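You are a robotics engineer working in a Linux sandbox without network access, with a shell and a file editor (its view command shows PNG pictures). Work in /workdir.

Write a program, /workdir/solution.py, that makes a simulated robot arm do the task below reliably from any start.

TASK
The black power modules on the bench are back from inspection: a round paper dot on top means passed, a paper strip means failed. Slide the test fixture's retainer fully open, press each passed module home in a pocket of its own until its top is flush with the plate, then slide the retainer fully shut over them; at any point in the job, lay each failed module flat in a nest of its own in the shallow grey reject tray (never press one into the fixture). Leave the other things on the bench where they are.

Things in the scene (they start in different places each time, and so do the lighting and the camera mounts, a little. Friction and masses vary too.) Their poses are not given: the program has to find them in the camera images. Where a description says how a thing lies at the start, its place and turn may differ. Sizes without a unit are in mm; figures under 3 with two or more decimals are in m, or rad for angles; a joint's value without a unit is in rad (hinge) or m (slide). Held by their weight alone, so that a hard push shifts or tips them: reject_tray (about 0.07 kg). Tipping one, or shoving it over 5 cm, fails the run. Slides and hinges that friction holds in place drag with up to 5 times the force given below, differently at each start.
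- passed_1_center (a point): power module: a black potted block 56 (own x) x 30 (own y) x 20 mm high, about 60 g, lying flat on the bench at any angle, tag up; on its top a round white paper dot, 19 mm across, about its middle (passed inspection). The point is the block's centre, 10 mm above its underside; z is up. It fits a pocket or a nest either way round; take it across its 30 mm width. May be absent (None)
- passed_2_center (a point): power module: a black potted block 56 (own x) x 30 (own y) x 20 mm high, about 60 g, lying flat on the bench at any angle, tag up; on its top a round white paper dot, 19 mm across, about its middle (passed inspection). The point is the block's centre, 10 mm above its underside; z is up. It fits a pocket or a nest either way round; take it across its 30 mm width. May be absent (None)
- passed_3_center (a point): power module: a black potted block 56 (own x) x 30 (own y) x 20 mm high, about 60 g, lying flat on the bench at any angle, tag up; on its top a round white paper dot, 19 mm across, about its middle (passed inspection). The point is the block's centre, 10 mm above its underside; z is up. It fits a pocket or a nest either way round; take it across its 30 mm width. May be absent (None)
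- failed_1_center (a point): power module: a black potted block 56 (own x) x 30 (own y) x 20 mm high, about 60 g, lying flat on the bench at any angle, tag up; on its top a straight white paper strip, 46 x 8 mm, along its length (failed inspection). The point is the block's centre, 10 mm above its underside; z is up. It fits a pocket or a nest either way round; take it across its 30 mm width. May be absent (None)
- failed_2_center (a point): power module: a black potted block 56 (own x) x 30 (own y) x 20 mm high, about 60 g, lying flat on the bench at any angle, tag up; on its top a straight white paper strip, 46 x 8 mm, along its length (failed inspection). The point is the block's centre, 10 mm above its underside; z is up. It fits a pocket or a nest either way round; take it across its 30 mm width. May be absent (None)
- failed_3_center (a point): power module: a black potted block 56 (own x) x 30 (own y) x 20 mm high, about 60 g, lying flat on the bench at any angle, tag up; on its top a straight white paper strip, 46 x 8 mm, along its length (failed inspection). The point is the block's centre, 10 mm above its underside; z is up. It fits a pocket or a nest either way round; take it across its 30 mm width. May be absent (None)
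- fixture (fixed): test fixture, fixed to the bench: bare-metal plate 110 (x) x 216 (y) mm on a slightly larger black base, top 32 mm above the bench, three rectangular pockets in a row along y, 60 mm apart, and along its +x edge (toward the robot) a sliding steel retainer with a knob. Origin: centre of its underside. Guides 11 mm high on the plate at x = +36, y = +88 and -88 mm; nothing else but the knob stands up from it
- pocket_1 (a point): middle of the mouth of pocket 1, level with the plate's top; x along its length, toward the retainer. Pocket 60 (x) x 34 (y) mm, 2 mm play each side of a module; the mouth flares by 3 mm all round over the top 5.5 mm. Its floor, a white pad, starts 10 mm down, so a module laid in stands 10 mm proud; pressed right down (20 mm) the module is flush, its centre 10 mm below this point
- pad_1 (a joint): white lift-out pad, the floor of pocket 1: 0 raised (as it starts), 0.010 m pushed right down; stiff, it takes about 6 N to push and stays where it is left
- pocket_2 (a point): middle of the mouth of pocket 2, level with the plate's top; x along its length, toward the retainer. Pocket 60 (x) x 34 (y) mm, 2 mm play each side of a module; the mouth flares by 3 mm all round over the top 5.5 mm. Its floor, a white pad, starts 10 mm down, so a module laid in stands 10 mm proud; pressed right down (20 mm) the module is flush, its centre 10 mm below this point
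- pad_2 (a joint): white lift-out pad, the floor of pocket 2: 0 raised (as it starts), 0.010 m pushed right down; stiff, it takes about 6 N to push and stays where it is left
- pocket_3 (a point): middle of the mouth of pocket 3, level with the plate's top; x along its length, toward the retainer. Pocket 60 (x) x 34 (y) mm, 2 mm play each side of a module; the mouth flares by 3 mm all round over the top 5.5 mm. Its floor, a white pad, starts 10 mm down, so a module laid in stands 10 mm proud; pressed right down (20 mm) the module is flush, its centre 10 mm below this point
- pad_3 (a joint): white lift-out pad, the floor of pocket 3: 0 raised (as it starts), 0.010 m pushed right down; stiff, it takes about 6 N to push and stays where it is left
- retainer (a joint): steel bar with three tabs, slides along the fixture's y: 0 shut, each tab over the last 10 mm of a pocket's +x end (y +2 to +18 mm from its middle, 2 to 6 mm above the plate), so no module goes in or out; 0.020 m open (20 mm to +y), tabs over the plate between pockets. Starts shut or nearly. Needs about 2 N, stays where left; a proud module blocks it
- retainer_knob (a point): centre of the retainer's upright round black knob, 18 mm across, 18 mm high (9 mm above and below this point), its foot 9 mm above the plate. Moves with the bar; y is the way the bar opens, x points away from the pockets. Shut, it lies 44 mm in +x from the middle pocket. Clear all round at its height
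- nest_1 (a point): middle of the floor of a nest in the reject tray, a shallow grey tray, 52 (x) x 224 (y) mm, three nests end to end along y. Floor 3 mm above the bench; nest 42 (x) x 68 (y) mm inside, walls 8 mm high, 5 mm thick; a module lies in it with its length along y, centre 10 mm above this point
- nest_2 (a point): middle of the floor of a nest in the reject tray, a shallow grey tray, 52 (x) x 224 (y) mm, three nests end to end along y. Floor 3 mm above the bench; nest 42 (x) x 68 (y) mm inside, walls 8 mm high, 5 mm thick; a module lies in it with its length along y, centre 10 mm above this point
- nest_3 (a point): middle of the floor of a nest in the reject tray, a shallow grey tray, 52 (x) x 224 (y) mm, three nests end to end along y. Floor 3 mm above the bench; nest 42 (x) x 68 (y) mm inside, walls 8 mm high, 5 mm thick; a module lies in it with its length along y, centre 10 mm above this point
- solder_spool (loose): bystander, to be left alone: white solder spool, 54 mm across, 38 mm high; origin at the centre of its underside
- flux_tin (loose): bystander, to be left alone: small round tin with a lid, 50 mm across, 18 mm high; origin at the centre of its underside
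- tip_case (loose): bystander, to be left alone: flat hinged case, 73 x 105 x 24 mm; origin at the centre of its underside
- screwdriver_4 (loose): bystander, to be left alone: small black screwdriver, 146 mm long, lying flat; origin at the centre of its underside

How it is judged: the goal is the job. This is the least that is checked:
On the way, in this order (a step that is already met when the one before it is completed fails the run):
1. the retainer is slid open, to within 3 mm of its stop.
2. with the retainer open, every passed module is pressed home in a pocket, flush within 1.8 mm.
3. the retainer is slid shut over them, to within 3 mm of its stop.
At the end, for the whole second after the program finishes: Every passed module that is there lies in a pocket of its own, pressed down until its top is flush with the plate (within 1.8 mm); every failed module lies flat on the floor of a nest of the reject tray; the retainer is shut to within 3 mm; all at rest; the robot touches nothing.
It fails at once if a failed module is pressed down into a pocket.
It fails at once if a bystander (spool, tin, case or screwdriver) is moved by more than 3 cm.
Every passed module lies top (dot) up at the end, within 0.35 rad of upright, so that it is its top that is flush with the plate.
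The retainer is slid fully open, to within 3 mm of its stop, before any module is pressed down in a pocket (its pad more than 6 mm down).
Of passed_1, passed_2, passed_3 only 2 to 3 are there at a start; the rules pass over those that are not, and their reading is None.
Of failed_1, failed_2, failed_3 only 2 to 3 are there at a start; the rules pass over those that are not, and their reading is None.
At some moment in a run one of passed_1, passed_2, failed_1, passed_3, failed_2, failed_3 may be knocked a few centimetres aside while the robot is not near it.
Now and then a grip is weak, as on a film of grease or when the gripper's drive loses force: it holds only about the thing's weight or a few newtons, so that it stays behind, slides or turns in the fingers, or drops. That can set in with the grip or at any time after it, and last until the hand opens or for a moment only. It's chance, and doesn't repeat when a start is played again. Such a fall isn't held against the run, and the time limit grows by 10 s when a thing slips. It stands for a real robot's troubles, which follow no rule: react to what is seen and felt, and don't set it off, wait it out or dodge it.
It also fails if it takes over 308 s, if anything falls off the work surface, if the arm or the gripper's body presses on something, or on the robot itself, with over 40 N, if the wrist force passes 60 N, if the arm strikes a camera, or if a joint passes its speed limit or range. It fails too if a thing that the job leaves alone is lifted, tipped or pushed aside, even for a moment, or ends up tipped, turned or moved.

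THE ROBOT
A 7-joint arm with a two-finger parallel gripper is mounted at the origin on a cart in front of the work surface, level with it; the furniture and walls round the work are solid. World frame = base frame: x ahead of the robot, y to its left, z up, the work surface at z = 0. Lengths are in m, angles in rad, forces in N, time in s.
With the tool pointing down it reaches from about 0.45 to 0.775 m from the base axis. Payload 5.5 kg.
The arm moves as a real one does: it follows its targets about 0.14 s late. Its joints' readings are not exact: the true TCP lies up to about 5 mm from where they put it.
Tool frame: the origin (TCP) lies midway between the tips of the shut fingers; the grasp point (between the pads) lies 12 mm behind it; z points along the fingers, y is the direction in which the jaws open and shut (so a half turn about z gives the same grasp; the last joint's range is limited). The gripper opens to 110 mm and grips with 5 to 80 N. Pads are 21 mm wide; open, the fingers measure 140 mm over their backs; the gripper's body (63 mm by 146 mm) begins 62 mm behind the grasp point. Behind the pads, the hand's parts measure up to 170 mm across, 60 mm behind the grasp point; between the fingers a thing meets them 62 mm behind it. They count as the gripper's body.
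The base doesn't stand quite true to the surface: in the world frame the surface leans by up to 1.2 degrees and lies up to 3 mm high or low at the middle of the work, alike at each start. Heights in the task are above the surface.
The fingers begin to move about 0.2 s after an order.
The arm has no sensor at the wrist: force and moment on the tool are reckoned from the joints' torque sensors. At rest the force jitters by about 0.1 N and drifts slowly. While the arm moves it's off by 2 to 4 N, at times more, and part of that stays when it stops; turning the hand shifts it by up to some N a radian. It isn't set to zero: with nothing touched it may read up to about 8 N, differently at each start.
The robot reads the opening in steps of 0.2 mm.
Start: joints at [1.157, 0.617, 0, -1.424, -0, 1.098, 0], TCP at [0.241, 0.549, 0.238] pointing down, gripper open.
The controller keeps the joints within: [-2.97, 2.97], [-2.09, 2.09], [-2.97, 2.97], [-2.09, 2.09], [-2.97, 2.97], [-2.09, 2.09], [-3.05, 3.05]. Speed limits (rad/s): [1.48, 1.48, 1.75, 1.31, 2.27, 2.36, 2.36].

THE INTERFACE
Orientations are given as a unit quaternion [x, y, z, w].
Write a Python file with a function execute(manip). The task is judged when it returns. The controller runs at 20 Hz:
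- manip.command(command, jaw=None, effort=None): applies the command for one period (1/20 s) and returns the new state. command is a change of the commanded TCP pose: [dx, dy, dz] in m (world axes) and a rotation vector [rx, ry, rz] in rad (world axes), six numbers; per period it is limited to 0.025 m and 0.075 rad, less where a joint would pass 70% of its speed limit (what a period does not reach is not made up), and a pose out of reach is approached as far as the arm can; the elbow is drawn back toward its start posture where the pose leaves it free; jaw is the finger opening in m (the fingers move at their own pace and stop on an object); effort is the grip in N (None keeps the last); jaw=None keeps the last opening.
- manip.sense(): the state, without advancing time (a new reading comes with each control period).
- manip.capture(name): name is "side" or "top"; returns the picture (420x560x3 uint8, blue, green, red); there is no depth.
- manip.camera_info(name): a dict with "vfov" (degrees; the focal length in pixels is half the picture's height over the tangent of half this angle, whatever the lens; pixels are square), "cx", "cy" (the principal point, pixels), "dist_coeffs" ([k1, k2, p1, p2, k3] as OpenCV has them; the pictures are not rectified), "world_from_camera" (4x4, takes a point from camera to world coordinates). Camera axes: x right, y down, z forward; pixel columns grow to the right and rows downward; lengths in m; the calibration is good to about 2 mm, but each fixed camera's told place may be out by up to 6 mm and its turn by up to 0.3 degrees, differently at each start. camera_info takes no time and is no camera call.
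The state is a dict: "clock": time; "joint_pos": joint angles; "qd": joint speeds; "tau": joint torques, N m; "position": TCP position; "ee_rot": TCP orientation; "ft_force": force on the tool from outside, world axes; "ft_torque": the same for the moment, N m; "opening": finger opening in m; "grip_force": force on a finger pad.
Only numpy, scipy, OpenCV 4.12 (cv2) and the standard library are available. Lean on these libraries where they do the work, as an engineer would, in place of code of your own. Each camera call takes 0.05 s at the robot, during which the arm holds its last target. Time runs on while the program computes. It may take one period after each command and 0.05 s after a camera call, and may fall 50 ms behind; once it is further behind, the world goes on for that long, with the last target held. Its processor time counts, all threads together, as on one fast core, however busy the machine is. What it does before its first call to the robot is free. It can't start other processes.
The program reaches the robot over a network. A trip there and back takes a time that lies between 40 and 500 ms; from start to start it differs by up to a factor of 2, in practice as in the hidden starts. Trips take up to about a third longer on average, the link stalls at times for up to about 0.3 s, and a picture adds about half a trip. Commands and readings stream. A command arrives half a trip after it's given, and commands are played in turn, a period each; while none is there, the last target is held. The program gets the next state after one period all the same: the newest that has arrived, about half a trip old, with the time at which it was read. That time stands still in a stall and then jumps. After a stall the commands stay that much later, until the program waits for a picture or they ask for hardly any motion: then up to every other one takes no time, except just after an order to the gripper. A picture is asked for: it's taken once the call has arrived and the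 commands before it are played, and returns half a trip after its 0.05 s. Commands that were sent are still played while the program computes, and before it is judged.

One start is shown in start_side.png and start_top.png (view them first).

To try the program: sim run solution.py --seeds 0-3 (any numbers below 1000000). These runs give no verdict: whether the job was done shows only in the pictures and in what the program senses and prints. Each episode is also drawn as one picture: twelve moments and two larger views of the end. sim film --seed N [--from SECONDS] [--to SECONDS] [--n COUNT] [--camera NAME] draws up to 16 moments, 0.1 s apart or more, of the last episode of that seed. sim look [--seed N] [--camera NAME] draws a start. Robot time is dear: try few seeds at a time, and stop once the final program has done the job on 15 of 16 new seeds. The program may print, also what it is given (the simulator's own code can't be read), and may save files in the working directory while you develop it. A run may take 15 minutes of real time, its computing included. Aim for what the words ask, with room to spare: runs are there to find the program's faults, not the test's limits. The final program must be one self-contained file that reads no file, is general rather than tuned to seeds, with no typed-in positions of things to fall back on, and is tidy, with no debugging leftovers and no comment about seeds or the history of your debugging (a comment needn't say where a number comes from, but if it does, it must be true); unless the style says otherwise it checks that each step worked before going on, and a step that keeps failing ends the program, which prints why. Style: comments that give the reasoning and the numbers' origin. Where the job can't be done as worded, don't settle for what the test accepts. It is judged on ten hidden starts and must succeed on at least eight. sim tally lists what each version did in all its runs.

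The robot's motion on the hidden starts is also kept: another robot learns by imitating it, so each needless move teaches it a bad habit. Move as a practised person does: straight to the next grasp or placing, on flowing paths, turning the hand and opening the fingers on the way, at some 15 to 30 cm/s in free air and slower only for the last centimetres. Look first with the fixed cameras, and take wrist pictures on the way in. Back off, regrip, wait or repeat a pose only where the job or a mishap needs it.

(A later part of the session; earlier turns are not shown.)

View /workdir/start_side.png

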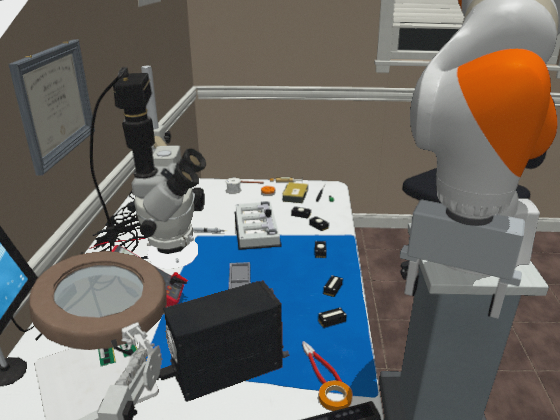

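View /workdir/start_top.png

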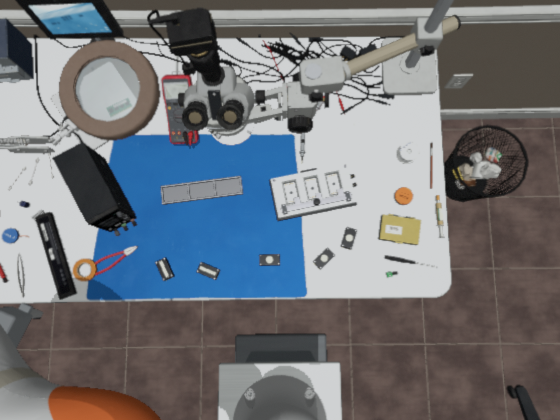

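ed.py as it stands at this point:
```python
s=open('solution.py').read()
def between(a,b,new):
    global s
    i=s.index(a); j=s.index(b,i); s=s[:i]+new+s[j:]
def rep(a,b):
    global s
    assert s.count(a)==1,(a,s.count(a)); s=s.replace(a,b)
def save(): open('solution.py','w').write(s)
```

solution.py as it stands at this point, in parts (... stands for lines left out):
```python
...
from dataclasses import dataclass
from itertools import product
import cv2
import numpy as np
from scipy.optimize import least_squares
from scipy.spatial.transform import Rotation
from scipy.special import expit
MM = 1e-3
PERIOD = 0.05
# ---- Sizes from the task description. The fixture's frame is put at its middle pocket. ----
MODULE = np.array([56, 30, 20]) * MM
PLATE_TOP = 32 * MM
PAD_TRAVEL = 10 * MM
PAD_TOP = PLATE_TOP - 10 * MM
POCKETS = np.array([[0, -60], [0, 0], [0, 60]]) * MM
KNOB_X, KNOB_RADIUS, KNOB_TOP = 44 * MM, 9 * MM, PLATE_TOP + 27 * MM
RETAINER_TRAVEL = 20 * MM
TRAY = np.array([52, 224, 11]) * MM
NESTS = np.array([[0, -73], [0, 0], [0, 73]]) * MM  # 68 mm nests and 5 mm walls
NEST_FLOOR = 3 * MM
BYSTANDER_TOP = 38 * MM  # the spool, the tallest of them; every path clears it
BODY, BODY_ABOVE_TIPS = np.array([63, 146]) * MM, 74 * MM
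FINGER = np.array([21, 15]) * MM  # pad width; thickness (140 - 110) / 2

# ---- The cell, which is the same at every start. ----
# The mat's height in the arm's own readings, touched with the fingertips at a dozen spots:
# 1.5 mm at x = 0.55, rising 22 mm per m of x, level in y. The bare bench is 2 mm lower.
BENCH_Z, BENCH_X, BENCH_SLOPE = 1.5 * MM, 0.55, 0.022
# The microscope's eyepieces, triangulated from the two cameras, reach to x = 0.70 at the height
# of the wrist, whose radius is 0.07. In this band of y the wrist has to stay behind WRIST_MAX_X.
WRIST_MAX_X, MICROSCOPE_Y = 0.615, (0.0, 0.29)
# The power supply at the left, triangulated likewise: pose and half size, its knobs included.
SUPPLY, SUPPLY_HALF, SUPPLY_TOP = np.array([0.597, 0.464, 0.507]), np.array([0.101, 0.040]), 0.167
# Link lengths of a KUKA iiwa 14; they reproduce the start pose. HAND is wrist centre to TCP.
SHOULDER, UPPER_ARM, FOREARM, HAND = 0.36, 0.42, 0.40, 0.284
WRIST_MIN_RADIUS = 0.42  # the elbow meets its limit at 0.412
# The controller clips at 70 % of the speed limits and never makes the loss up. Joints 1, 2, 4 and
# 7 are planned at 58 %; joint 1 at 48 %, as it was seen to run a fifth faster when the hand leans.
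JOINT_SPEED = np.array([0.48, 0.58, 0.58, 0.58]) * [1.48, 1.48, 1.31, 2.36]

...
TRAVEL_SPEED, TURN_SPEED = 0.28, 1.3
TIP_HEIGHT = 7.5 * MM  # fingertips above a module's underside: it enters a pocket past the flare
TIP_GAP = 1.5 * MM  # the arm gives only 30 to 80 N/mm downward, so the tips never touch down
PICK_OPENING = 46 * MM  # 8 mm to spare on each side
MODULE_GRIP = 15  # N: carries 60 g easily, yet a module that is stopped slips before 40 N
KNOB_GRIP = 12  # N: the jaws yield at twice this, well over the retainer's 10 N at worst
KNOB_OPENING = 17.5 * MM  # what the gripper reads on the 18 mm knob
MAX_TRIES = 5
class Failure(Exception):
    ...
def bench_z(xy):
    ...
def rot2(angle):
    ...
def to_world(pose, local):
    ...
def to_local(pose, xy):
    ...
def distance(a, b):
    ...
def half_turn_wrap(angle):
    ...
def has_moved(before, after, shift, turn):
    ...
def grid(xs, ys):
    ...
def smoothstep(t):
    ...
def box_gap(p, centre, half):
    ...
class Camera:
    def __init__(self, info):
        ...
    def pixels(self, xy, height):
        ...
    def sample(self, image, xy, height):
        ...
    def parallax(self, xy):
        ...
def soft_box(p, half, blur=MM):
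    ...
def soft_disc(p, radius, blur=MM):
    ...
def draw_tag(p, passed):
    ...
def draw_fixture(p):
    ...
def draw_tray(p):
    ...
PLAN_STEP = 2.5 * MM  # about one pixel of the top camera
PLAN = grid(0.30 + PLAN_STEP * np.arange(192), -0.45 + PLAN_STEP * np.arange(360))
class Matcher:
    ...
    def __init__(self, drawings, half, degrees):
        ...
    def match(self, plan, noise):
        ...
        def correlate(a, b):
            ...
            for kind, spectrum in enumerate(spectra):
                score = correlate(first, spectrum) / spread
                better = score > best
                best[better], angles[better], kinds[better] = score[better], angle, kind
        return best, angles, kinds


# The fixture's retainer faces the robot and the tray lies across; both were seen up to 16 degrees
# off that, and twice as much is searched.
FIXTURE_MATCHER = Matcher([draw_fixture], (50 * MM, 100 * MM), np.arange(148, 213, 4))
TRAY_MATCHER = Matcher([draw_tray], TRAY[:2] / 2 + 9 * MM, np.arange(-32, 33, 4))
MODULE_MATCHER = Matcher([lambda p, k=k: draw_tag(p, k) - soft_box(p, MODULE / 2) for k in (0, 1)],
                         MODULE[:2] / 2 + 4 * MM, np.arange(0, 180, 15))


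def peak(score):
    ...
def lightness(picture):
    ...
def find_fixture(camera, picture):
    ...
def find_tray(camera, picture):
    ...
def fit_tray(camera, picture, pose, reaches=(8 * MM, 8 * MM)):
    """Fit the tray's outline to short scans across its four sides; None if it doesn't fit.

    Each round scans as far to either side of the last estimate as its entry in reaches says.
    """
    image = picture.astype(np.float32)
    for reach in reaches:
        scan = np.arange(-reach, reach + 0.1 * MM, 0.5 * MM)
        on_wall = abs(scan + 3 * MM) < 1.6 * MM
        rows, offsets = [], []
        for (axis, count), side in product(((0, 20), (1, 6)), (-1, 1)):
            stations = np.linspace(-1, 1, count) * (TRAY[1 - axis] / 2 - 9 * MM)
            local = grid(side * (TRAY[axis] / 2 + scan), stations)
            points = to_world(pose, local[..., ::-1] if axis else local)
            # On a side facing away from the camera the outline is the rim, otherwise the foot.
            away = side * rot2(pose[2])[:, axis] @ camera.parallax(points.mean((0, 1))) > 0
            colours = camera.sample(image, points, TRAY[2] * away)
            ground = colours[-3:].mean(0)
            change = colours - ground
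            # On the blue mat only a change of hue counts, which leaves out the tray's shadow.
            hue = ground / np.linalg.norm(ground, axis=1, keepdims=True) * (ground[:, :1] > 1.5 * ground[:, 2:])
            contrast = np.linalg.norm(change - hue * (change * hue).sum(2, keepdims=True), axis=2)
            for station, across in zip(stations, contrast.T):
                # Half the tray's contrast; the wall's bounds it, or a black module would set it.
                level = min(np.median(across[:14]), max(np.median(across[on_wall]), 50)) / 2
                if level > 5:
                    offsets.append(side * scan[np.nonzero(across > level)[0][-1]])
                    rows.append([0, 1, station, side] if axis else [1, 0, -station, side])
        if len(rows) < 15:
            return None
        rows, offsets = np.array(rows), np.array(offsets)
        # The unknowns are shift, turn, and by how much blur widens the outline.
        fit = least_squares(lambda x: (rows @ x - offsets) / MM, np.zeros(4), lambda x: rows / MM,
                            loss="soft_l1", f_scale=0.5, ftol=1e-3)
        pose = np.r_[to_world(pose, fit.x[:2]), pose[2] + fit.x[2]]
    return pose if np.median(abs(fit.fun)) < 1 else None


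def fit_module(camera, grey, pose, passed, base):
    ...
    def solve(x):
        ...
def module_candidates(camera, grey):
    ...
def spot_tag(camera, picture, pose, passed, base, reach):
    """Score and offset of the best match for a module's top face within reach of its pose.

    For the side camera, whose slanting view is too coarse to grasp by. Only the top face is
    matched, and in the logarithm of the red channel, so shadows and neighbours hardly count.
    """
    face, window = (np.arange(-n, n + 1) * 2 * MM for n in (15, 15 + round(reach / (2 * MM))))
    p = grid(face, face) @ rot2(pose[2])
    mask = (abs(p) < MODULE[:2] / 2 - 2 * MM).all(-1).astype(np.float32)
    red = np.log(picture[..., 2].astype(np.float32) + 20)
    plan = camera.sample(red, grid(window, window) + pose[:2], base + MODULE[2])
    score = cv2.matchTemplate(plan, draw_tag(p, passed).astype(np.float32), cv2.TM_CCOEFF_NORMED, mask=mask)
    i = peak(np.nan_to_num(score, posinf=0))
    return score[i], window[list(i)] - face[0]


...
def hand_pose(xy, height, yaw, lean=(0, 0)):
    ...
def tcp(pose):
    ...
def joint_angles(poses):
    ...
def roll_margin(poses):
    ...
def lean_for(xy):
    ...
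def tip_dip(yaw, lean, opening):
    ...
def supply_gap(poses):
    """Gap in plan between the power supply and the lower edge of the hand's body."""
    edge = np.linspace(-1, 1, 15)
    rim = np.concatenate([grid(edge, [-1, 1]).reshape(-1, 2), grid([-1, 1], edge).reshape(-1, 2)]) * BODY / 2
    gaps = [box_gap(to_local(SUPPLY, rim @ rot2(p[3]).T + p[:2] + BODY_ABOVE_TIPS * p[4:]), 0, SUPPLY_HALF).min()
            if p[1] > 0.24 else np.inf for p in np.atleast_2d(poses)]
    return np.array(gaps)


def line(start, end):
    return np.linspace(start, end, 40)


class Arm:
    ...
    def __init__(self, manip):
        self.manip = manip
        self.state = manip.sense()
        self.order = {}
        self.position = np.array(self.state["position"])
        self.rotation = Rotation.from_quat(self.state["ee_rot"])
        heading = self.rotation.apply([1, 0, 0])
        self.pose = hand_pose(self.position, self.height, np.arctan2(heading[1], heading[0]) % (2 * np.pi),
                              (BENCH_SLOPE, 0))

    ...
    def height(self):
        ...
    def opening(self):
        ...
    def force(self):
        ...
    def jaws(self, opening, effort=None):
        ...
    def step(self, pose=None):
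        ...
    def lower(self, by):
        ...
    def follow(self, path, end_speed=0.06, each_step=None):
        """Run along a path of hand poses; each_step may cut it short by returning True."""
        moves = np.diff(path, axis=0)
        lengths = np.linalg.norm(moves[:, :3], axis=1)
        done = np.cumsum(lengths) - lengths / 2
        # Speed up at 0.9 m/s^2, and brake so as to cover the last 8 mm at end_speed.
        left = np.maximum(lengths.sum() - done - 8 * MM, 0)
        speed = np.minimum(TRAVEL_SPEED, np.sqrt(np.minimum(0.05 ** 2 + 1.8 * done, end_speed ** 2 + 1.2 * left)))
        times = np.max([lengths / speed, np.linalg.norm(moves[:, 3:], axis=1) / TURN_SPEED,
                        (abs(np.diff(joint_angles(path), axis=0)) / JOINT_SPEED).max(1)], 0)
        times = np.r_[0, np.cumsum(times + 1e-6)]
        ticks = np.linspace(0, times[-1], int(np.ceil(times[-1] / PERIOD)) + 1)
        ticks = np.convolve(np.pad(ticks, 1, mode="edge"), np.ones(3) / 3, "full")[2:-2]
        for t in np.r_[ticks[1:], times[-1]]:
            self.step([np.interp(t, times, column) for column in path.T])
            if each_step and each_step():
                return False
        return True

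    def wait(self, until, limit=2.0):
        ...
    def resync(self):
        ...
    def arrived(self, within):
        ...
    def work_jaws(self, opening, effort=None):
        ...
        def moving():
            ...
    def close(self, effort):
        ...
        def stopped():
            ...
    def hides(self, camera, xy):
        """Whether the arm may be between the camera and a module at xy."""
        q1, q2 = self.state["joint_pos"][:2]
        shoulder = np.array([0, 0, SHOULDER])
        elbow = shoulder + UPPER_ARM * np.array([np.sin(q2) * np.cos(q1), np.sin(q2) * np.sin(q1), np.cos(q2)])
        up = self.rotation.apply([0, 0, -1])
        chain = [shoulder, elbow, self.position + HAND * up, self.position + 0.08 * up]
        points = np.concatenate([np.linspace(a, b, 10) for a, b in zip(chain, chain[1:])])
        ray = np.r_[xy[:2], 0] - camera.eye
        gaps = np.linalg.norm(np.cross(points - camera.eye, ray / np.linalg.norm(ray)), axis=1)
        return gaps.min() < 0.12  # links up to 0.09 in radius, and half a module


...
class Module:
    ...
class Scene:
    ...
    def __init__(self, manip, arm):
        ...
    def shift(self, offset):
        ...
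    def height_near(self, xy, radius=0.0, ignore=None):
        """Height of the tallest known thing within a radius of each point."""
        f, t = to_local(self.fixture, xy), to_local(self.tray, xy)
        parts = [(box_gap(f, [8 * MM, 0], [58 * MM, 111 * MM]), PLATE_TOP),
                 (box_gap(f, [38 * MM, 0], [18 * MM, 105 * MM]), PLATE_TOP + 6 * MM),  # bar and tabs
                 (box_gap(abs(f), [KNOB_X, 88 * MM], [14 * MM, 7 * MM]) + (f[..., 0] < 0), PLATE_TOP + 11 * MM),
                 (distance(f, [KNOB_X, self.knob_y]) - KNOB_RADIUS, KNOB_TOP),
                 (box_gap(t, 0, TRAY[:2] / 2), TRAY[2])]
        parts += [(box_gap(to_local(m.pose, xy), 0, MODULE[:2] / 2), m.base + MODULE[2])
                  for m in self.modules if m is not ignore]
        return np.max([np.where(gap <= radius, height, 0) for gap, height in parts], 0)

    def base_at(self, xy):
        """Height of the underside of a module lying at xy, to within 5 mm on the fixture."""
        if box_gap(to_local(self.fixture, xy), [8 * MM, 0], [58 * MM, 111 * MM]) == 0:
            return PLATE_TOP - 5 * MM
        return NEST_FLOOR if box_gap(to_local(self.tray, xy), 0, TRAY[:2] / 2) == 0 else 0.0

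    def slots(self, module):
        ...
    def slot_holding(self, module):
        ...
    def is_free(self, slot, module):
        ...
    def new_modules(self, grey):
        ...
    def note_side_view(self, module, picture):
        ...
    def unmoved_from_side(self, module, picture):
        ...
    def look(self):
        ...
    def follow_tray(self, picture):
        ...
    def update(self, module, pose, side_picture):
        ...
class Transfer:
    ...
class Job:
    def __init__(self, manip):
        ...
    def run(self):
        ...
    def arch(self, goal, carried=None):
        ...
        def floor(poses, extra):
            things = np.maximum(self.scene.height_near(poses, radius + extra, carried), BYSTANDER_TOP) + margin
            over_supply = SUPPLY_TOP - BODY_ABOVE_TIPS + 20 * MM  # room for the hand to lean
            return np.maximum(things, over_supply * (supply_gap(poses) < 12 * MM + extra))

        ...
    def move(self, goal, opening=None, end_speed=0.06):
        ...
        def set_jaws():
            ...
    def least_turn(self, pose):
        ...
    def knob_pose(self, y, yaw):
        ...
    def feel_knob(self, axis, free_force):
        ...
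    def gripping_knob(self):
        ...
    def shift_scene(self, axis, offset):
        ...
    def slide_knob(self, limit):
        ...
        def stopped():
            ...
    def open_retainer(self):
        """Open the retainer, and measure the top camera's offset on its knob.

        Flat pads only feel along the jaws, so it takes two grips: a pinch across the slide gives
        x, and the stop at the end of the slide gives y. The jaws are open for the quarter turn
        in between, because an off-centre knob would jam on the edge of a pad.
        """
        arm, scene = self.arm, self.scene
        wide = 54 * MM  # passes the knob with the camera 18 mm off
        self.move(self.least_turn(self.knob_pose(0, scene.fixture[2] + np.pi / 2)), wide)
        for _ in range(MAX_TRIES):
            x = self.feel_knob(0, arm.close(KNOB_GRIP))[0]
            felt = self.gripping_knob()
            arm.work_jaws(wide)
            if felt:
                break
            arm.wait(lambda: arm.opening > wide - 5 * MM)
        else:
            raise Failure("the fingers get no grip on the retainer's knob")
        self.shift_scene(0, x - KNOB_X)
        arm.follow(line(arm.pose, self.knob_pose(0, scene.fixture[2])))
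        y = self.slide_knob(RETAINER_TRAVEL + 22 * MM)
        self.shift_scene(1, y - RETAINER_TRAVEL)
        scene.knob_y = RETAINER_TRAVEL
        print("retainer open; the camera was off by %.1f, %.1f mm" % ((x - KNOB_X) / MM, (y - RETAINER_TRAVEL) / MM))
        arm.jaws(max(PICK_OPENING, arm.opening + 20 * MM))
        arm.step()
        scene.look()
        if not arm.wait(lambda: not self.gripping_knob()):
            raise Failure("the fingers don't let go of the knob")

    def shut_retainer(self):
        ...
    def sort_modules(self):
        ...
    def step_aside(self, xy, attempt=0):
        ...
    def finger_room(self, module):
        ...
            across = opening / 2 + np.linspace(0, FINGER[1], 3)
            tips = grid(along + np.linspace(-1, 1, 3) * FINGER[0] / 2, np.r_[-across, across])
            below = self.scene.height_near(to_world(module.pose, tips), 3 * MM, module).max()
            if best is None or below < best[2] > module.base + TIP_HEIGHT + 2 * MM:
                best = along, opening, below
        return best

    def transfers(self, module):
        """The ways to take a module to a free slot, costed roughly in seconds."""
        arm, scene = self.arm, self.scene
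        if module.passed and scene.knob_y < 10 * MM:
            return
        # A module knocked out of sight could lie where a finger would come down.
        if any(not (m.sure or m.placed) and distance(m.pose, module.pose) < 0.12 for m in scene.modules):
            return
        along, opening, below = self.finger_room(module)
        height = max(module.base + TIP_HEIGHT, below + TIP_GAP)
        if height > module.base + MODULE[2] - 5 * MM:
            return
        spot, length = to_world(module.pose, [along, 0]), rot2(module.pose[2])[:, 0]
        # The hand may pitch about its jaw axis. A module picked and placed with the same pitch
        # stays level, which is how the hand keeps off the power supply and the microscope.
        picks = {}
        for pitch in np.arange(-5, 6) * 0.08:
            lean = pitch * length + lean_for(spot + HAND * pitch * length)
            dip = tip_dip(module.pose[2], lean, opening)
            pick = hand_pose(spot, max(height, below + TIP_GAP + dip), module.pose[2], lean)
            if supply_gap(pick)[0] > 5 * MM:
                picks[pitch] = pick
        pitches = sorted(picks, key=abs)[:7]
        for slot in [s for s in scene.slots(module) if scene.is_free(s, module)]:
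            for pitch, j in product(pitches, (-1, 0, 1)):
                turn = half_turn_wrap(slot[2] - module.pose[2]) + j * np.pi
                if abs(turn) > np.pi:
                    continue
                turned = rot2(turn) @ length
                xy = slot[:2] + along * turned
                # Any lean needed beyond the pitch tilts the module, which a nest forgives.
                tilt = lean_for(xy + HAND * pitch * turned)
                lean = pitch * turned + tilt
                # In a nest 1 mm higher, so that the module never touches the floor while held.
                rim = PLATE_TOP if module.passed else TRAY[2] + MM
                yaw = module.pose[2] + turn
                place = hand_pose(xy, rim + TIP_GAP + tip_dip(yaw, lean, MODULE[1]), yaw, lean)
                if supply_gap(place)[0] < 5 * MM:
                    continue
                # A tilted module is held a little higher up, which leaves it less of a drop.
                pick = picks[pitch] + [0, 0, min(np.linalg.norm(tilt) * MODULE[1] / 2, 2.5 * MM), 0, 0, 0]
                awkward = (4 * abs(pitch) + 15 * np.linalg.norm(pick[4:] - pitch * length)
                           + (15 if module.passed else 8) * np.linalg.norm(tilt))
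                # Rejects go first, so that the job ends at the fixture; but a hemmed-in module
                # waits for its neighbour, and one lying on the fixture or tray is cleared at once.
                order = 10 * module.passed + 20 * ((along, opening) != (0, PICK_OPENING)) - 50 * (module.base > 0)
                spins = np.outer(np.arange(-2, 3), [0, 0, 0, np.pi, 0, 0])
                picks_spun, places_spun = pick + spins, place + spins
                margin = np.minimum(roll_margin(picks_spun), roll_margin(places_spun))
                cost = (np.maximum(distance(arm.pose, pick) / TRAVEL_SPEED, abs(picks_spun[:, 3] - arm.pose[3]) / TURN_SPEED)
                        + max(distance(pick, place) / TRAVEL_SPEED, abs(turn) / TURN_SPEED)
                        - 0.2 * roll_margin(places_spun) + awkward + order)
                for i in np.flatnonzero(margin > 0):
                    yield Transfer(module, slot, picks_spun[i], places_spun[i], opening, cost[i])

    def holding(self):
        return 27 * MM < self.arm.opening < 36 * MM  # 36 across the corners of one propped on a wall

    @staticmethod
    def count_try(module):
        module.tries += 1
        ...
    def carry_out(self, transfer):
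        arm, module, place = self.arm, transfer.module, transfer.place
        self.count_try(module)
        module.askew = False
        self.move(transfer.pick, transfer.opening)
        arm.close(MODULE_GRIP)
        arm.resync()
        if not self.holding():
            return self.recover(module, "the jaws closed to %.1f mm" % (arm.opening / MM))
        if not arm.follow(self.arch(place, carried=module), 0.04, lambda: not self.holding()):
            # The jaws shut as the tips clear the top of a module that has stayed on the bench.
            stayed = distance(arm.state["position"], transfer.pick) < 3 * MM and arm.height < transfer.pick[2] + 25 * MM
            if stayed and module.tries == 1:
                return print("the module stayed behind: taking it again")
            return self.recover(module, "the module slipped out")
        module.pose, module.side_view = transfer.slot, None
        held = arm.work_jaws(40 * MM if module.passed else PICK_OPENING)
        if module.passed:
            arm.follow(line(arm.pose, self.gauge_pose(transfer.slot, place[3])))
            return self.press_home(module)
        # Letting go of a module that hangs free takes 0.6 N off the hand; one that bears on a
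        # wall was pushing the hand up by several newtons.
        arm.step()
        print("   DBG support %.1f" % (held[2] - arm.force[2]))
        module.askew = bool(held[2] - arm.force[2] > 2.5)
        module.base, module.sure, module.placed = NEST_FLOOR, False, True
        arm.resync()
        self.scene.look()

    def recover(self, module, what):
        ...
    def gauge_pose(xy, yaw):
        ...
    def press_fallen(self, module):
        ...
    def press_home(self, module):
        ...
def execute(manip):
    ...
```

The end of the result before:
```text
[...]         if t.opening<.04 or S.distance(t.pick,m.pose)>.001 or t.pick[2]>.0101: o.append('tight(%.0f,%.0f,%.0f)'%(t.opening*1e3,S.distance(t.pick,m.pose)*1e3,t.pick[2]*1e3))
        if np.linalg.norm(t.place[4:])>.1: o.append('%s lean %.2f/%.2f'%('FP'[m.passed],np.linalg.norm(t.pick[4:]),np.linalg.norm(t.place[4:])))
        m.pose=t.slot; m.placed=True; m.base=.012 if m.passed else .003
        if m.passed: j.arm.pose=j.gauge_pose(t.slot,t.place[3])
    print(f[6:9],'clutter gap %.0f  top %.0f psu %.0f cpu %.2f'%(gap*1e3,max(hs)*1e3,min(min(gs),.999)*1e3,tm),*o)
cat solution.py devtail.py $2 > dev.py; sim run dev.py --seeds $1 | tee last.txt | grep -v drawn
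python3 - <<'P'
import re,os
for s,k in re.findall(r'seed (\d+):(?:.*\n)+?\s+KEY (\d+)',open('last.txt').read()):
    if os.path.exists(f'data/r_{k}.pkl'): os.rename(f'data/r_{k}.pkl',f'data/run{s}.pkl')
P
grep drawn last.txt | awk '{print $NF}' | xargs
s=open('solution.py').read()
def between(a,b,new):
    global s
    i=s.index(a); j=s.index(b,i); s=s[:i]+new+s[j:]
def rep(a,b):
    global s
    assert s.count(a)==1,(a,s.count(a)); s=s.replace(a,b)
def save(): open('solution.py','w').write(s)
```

```bash
cd /workdir && sed -n '/def recover/,$p' solution.py; cat devtail.py; cat hook.py
```

```text
    def recover(self, module, what):
        """Find a module again after a mishap; it is most likely where it was or under the hand."""
        print(what + ": looking for it")
        arm, spot = self.arm, np.array(self.arm.state["position"][:2])
        module.sure = module.placed = False
        if arm.opening > 27 * MM or arm.state["grip_force"] > 1:
            opening = max(arm.opening + 8 * MM, 40 * MM)
            arm.jaws(opening)
            arm.wait(lambda: arm.opening > opening - 4 * MM)
        else:
            self.scene.look()
        if not module.sure:
            module.pose[:2], module.side_view = spot, None
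            self.step_aside(spot)

    @staticmethod
    def gauge_pose(xy, yaw):
        """Fingertips 2.5 mm above the top of a module that lies on its raised pad."""
        lean = lean_for(xy)
        return hand_pose(xy, PAD_TOP + MODULE[2] + 2.5 * MM + tip_dip(yaw, lean, 0), yaw, lean)

    def press_fallen(self, module):
        """Press a passed module that was found lying in a pocket."""
        self.count_try(module)
        module.pose = self.scene.slot_holding(module)
        self.move(self.least_turn(self.gauge_pose(module.pose, module.pose[2])), 42 * MM)
        self.press_home(module)

    def press_home(self, module):
        """From the gauge pose, shut the fingers and press the module flush with their tips."""
        arm = self.arm
        # Shutting them here is a check as well: a module that rests on the rim stands higher and
        # stops them. Pressing that one would be a hard collision.
        arm.close(MODULE_GRIP)
        if arm.opening > 3 * MM:
            module.askew = True
            return self.recover(module, "the module stands too high in its pocket")
        flush = arm.pose[2] - 2.5 * MM - PAD_TRAVEL
        free, untouched, brake = arm.force[2], arm.height, flush
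        # The pad gives way at a steady 6 to 30 N, so most of the stroke can be brisk. It ends
        # early if the first touch, which is 10 mm above the stop, comes sooner than expected.
        while arm.pose[2] > brake + 0.01 * MM:
            arm.lower(min(0.75 * MM, arm.pose[2] - brake))
            if arm.force[2] - free < 3:
                untouched = arm.height
            else:
                brake = max(flush, untouched - PAD_TRAVEL - MM)
        drag = max(arm.force[2] - free, 0)
        print("   DBG untouched %.2f drag %.1f" % ((untouched - flush) / MM, drag))
        # Creep onto the stop until the force rises. Keeping the target within 0.5 mm of where
        # the drag alone bends the arm bounds the extra force, even if the link stalls.
        stiffness = 15e3 / (arm.pose[:2] @ arm.pose[:2])  # N/m; fits touches at 0.45 to 0.7 m reach
        for _ in range(int(4 / PERIOD)):
            if arm.force[2] - free > drag + 5 and arm.height < brake + MM or arm.height < flush - 2 * MM:
                break
            lead = drag / stiffness + 0.5 * MM - (arm.height - arm.pose[2])
            arm.lower(np.clip(lead, 0, 0.07 * MM))
        proud, force = arm.height - flush, arm.force[2] - free
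        if abs(proud) > 1.2 * MM or force < 4:
            return self.recover(module, "the press ended %.1f mm from flush at %.0f N" % (proud / MM, force))
        print("pressed home: %.1f mm from flush at %.0f N" % (proud / MM, force))
        module.base, module.sure, module.placed = PAD_TOP - PAD_TRAVEL, True, True
        self.scene.look()


def execute(manip):
    try:
        Job(manip).run()
        print("job done")
    except Failure as failure:
        print("stopped:", failure)

import pickle as _pk, time as _tm
_execute = execute
class _P:
    def __init__(s,m): s.m=m; s.log=[]; s.pics=[]; s.job=None; s.info={n:m.camera_info(n) for n in('top','side')}; s.key='%d'%(s.info['top']['world_from_camera'][0,3]*1e6); s.f=open('data/r_%s.pkl'%s.key,'wb'); s.put('info',s.info); s.t=0
    def put(s,*a): _pk.dump(a,s.f); s.f.flush()
    def sense(s): return s.m.sense()
    def camera_info(s,n): return s.m.camera_info(n)
    def capture(s,n):
        p=s.m.capture(n); s.put('pic',n,s.t,p); return p
    def command(s,c,jaw=None,effort=None):
        if 'HOOK' in globals(): c,jaw,effort=HOOK(s,c,jaw,effort)
        r=s.m.command(c,jaw,effort); s.t=r['clock']; s.put('s',dict(r,d=c,jaw=jaw)); return r
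_print=print
def execute(m):
    global print
    np.set_printoptions(suppress=True); p=_P(m); _print('KEY',p.key)
    print=lambda *a:_print('%.1f'%p.t,*a)
    _co=Job.carry_out
    def co(self,t):
        p.job=self; t.module.tr=(t.module.pose.copy(),t.pick,t.place,t.slot)
        print('  ->', 'P' if t.module.passed else 'F', 'pick',t.pick.round(3),'place',t.place.round(3),'open %.0f'%(t.opening*1e3)); return _co(self,t)
    Job.carry_out=co
    _up=Scene.update
    def up(self,mod,pose,sp):
        d=to_local(mod.pose,pose)*1e3
        if mod.placed and not mod.sure and hasattr(mod,'tr'): p.put('sight',mod.tr,pose,self.fixture.copy())
        if True: print('     upd','P' if mod.passed else 'F','placed' if mod.placed else 'loose',d.round(1),'%.1f deg'%np.degrees(half_turn_wrap(pose[2]-mod.pose[2])))
        return _up(self,mod,pose,sp)
    Scene.update=up
    _lk=Scene.look
    def lk(self):
        t0=self.tray.copy(); _lk(self)
        if (t0!=self.tray).any(): print('     TRAY moved',((self.tray-t0)*1e3).round(1))
        u=[m.pose[:2].round(3) for m in self.modules if not(m.sure or m.placed)]
        if u: print('     unsure',u)
    Scene.look=lk
    _sa=Job.step_aside
    def sa(self,*a): print('     ASIDE',a); return _sa(self,*a)
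    Job.step_aside=sa
    _rs=Arm.resync
    def rs(self):
        if not self.arrived(1.5e-3): print('     RESYNC',(self.state['position']-self.position)*1e3)
        _rs(self)
    Arm.resync=rs
    _execute(p)

_st={'n':0,'k':0,'held':False}
def HOOK(p,c,jaw,effort):
    s=p.m.sense(); held=abs(s['opening']-.03)<.002 and s['grip_force']>10 and s['position'][2]>0.03
    if jaw is not None: _st['k']=0; _st['armed']=(jaw==0)
    if held and _st.get('armed'):
        _st['k']+=1
        if _st['k']==1: _st['n']+=1; _st['at']=np.random.RandomState(int(p.key)+_st['n']).randint(1,22)
        if _st['n'] in(1,3,5,6) and _st['k']==_st['at']: print('   HOOK drop',s['position'].round(3)); _st['close']=4; return c,0.034,effort
    if _st.get('close',0)>0:
        _st['close']-=1
        if _st['close']==0 and jaw is None: return c,0.0,effort
    return c,jaw,effort
```

```bash
cd /workdir && python3 - <<'P'
from ed import *
rep("""        parts = [(box_gap(f, [8 * MM, 0], [58 * MM, 111 * MM]), PLATE_TOP),
                 (box_gap(f, [38 * MM, 0], [18 * MM, 105 * MM]), PLATE_TOP + 6 * MM),  # bar and tabs
                 (box_gap(abs(f), [KNOB_X, 88 * MM], [14 * MM, 7 * MM]) + (f[..., 0] < 0), PLATE_TOP + 11 * MM),
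                 (distance(f, [KNOB_X, self.knob_y]) - KNOB_RADIUS, KNOB_TOP),
                 (box_gap(t, 0, TRAY[:2] / 2), TRAY[2])]
""","""        parts = [(box_gap(f, *PLATE), PLATE_TOP),
                 (box_gap(f, *BAR), PLATE_TOP + 6 * MM),
                 (distance(f, [KNOB_X, self.knob_y]) - KNOB_RADIUS, KNOB_TOP),
                 (box_gap(t, 0, TRAY[:2] / 2), TRAY[2])]
        parts += [(box_gap(f, *guide), PLATE_TOP + 11 * MM) for guide in GUIDES]
""")
rep("box_gap(to_local(self.fixture, xy), [8 * MM, 0], [58 * MM, 111 * MM]) == 0","box_gap(to_local(self.fixture, xy), *PLATE) == 0")
rep("RETAINER_TRAVEL = 20 * MM\n","""RETAINER_TRAVEL = 20 * MM
# Outlines as centre and half size, a little generous: the plate, the bar with its tabs, the guides.
PLATE, BAR = np.array([[[8, 0], [58, 111]], [[38, 0], [18, 105]]]) * MM
GUIDES = np.array([[[44, -88], [14, 7]], [[44, 88], [14, 7]]]) * MM
""")
rep("""        pitches = sorted(picks, key=abs)[:7]
        for slot in [s for s in scene.slots(module) if scene.is_free(s, module)]:
            for pitch, j in product(pitches, (-1, 0, 1)):
""","""        for slot in [s for s in scene.slots(module) if scene.is_free(s, module)]:
            cramped = lean_for(slot).any() or slot[1] > SUPPLY_NEAR_Y or lean_for(spot).any()
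            for pitch, j in product(sorted(picks, key=abs)[:7 if cramped else 1], (-1, 0, 1)):
""")
rep("if p[1] > 0.24 else","if p[1] > SUPPLY_NEAR_Y else")
rep("# Link lengths of a KUKA","SUPPLY_NEAR_Y = 0.24  # the hand can't come near it from a smaller y\n# Link lengths of a KUKA")
save()
P
python3 dry.py
```

```text
100 clutter gap 61  top 90 psu 53 cpu 0.06
101 clutter gap 65  top 94 psu 47 cpu 0.11
102 clutter gap 51  top 93 psu 87 cpu 0.03
103 clutter gap 66  top 110 psu 39 cpu 0.08 F lean 0.00/0.13 F lean 0.00/0.15
104 clutter gap 76  top 105 psu 79 cpu 0.10 P lean 0.16/0.16
105 clutter gap 24  top 90 psu 999 cpu 0.08
106 clutter gap 22  top 101 psu 26 cpu 0.08
107 clutter gap 35  top 105 psu 999 cpu 0.09 P lean 0.08/0.10
108 clutter gap 18  top 110 psu 999 cpu 0.09
109 clutter gap 40  top 105 psu 72 cpu 0.08
110 clutter gap 41  top 91 psu 44 cpu 0.06
111 clutter gap 61  top 102 psu 999 cpu 0.09
112 clutter gap 47  top 114 psu 78 cpu 0.05
113 clutter gap 44  top 114 psu 34 cpu 0.10
114 clutter gap 50  top 147 psu 21 cpu 0.06 F lean 0.00/0.17 F lean 0.00/0.17
115 clutter gap 19  top 119 psu 58 cpu 0.06
116 clutter gap 26  top 84 psu 25 cpu 0.12
117 clutter gap 84  top 90 psu 999 cpu 0.03
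118 clutter gap 43  top 87 psu 999 cpu 0.08
119 clutter gap 33  top 96 psu 64 cpu 0.10 P lean 0.16/0.16
120 clutter gap 68  top 113 psu 27 cpu 0.05
121 clutter gap 58  top 109 psu 31 cpu 0.06
122 clutter gap 36  top 116 psu 13 cpu 0.06
123 clutter gap 37  top 115 psu 80 cpu 0.10
124 clutter gap 17  top 94 psu 75 cpu 0.05
125 clutter gap 35  top 106 psu 999 cpu 0.14 P lean 0.00/0.11
126 clutter gap 24  top 132 psu 23 cpu 0.08
127 clutter gap 68  top 103 psu 47 cpu 0.13
128 clutter gap 42  top 86 psu 87 cpu 0.09
129 clutter gap 20  top 112 psu 88 cpu 0.06
130 clutter gap 15  top 106 psu 78 cpu 0.08
131 clutter gap 40  top 84 psu 29 cpu 0.11 P lean 0.16/0.16 P lean 0.16/0.16
132 clutter gap 40  top 113 psu 52 cpu 0.16
133 clutter gap 50  top 82 psu 61 cpu 0.08
134 clutter gap 36  top 109 psu 56 cpu 0.06
135 clutter gap 69  top 95 psu 999 cpu 0.06
136 clutter gap 79  top 98 psu 35 cpu 0.10
137 clutter gap 22  top 115 psu 95 cpu 0.18 P lean 0.16/0.16 P lean 0.16/0.16 P lean 0.16/0.16
138 clutter gap 71  top 81 psu 999 cpu 0.06
139 clutter gap 65  top 113 psu 83 cpu 0.10 P lean 0.06/0.11
140 clutter gap 40  top 110 psu 35 cpu 0.15 P lean 0.16/0.16 P lean 0.16/0.16
141 clutter gap 35  top 104 psu 999 cpu 0.06
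142 clutter gap 30  top 111 psu 57 cpu 0.07
143 clutter gap 72  top 112 psu 35 cpu 0.13
144 clutter gap 57  top 89 psu 95 cpu 0.07
145 clutter gap 69  top 94 psu 999 cpu 0.07 P lean 0.16/0.16
146 clutter gap 72  top 101 psu 999 cpu 0.08
147 clutter gap 24  top 84 psu 999 cpu 0.06
```

```bash
cd /workdir && python3 - <<'P'
from ed import *
rep('''        print("   DBG support %.1f" % (held[2] - arm.force[2]))\n''','')
rep('''        print("   DBG untouched %.2f drag %.1f" % ((untouched - flush) / MM, drag))\n''','')
rep("both were seen up to 16 degrees\n# off that, and twice as much is searched.","both were seen up to 18 degrees\n# off that, and 32 are searched.")
rep("""            hue = ground / np.linalg.norm(ground, axis=1, keepdims=True) * (ground[:, :1] > 1.5 * ground[:, 2:])
""","""            blue = ground[:, :1] > 1.5 * ground[:, 2:]
            hue = blue * ground / np.linalg.norm(ground, axis=1, keepdims=True)
""")
rep("""    score = cv2.matchTemplate(plan, draw_tag(p, passed).astype(np.float32), cv2.TM_CCOEFF_NORMED, mask=mask)
""","""    tag = draw_tag(p, passed).astype(np.float32)
    score = cv2.matchTemplate(plan, tag, cv2.TM_CCOEFF_NORMED, mask=mask)
""")
between("    edge = np.linspace(-1, 1, 15)","def line(",'''    edge = np.linspace(-1, 1, 15)
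    rim = np.concatenate([grid(edge, [-1, 1]), grid([-1, 1], edge).swapaxes(0, 1)]) * BODY / 2

    def gap(pose):
        body = np.r_[pose[:2] + BODY_ABOVE_TIPS * pose[4:], pose[3]]
        return box_gap(to_local(SUPPLY, to_world(body, rim)), 0, SUPPLY_HALF).min()

    return np.array([gap(p) if p[1] > SUPPLY_NEAR_Y else np.inf for p in np.atleast_2d(poses)])


''')
rep("""        self.pose = hand_pose(self.position, self.height, np.arctan2(heading[1], heading[0]) % (2 * np.pi),
                              (BENCH_SLOPE, 0))
""","""        yaw = np.arctan2(heading[1], heading[0]) % (2 * np.pi)
        self.pose = hand_pose(self.position, self.height, yaw, (BENCH_SLOPE, 0))
""")
rep("""        speed = np.minimum(TRAVEL_SPEED, np.sqrt(np.minimum(0.05 ** 2 + 1.8 * done, end_speed ** 2 + 1.2 * left)))
""","""        speed = np.sqrt(np.minimum(0.05 ** 2 + 1.8 * done, end_speed ** 2 + 1.2 * left))
        speed = np.minimum(speed, TRAVEL_SPEED)
""")
rep("""        elbow = shoulder + UPPER_ARM * np.array([np.sin(q2) * np.cos(q1), np.sin(q2) * np.sin(q1), np.cos(q2)])
""","""        elbow = shoulder + UPPER_ARM * np.r_[np.sin(q2) * rot2(q1)[:, 0], np.cos(q2)]
""")
rep("""            things = np.maximum(self.scene.height_near(poses, radius + extra, carried), BYSTANDER_TOP) + margin
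""","""            things = np.maximum(self.scene.height_near(poses, radius + extra, carried), BYSTANDER_TOP)
""")
rep("return np.maximum(things, over_supply","return np.maximum(things + margin, over_supply")
rep("""        print("retainer open; the camera was off by %.1f, %.1f mm" % ((x - KNOB_X) / MM, (y - RETAINER_TRAVEL) / MM))
""","""        print("retainer open; the camera was off by %.1f, %.1f mm"
              % ((x - KNOB_X) / MM, (y - RETAINER_TRAVEL) / MM))
""")
rep("""            stayed = distance(arm.state["position"], transfer.pick) < 3 * MM and arm.height < transfer.pick[2] + 25 * MM
            if stayed and module.tries == 1:
""","""            rising = distance(arm.state["position"], transfer.pick) < 3 * MM
            if rising and arm.height < transfer.pick[2] + 25 * MM and module.tries == 1:
""")
between("    def transfers(self, module):","    def holding(self):",'''    def grasps(self, module, along, opening, below):
        """Hand poses to take a module, by the hand's pitch about its jaw axis, least pitch first.

        A module picked and placed with the same pitch stays level, which is how the hand keeps
        off the power supply and the microscope.
        """
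        spot, length = to_world(module.pose, [along, 0]), rot2(module.pose[2])[:, 0]
        grasps = []
        for pitch in sorted(np.arange(-5, 6) * 0.08, key=abs):
            lean = pitch * length + lean_for(spot + HAND * pitch * length)
            lowest = below + TIP_GAP + tip_dip(module.pose[2], lean, opening)
            pick = hand_pose(spot, max(module.base + TIP_HEIGHT, lowest), module.pose[2], lean)
            if supply_gap(pick)[0] > 5 * MM:
                grasps.append((pitch, pick))
        return grasps

    def transfers(self, module):
        """The ways to take a module to a free slot, costed roughly in seconds."""
        arm, scene = self.arm, self.scene
        if module.passed and scene.knob_y < 10 * MM:
            return
        # A module knocked out of sight could lie where a finger would come down.
        if any(not (m.sure or m.placed) and distance(m.pose, module.pose) < 0.12 for m in scene.modules):
            return
        along, opening, below = self.finger_room(module)
        if below + TIP_GAP > module.base + MODULE[2] - 5 * MM:  # under 5 mm of it to hold
            return
        # Rejects go first, so that the job ends at the fixture; but a hemmed-in module waits for
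        # its neighbour, and one lying on the fixture or tray is cleared at once.
        order = 10 * module.passed + 20 * ((along, opening) != (0, PICK_OPENING)) - 50 * (module.base > 0)
        grasps, length = self.grasps(module, along, opening, below), rot2(module.pose[2])[:, 0]
        spins = np.outer(np.arange(-2, 3), [0, 0, 0, np.pi, 0, 0])
        for slot in [s for s in scene.slots(module) if scene.is_free(s, module)]:
            cramped = lean_for(slot).any() or lean_for(module.pose).any() or slot[1] > SUPPLY_NEAR_Y
            least = half_turn_wrap(slot[2] - module.pose[2])
            turns = least, least - np.copysign(np.pi, least)
            for (pitch, pick), turn in product(grasps[:7 if cramped else 1], turns):
                turned, yaw = rot2(turn) @ length, module.pose[2] + turn
                xy = slot[:2] + along * turned
                # Any lean needed beyond the pitch tilts the module, which a nest forgives.
                tilt = lean_for(xy + HAND * pitch * turned)
                lean = pitch * turned + tilt
                # In a nest 1 mm higher, so that the module never touches the floor while held.
                rim = PLATE_TOP if module.passed else TRAY[2] + MM
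                place = hand_pose(xy, rim + TIP_GAP + tip_dip(yaw, lean, MODULE[1]), yaw, lean)
                if supply_gap(place)[0] < 5 * MM:
                    continue
                # A tilted module is held a little higher up, which leaves it less of a drop.
                higher = min(np.linalg.norm(tilt) * MODULE[1] / 2, 2.5 * MM)
                picks, places = pick + [0, 0, higher, 0, 0, 0] + spins, place + spins
                awkward = (4 * abs(pitch) + 15 * np.linalg.norm(pick[4:] - pitch * length)
                           + (15 if module.passed else 8) * np.linalg.norm(tilt))
                fetch = np.maximum(distance(arm.pose, pick) / TRAVEL_SPEED,
                                   abs(picks[:, 3] - arm.pose[3]) / TURN_SPEED)
                carry = max(distance(pick, place) / TRAVEL_SPEED, abs(turn) / TURN_SPEED)
                cost = fetch + carry + awkward + order - 0.2 * roll_margin(places)
                for i in np.flatnonzero(np.minimum(roll_margin(picks), roll_margin(places)) > 0):
                    yield Transfer(module, slot, picks[i], places[i], opening, cost[i])

''')
save()
P
awk 'length>110{print FILENAME": "FNR": "length}' solution.py; python3 -m pyflakes solution.py; for n in $(grep -oE '^[A-Z_, ]+ =' solution.py | tr -d '=,'); do c=$(grep -cw $n solution.py); [ $c -lt 2 ] && echo unused $n; done; for n in $(grep -oP 'def \K\w+' solution.py); do c=$(grep -cw $n solution.py); [ $c -lt 2 ] && echo unused $n; done; python3 dry.py | awk '{print $1,$6,$8,$10,$11,$12,$13}' | column -c 200
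```

```text
unused execute
bash: column: command not found
```

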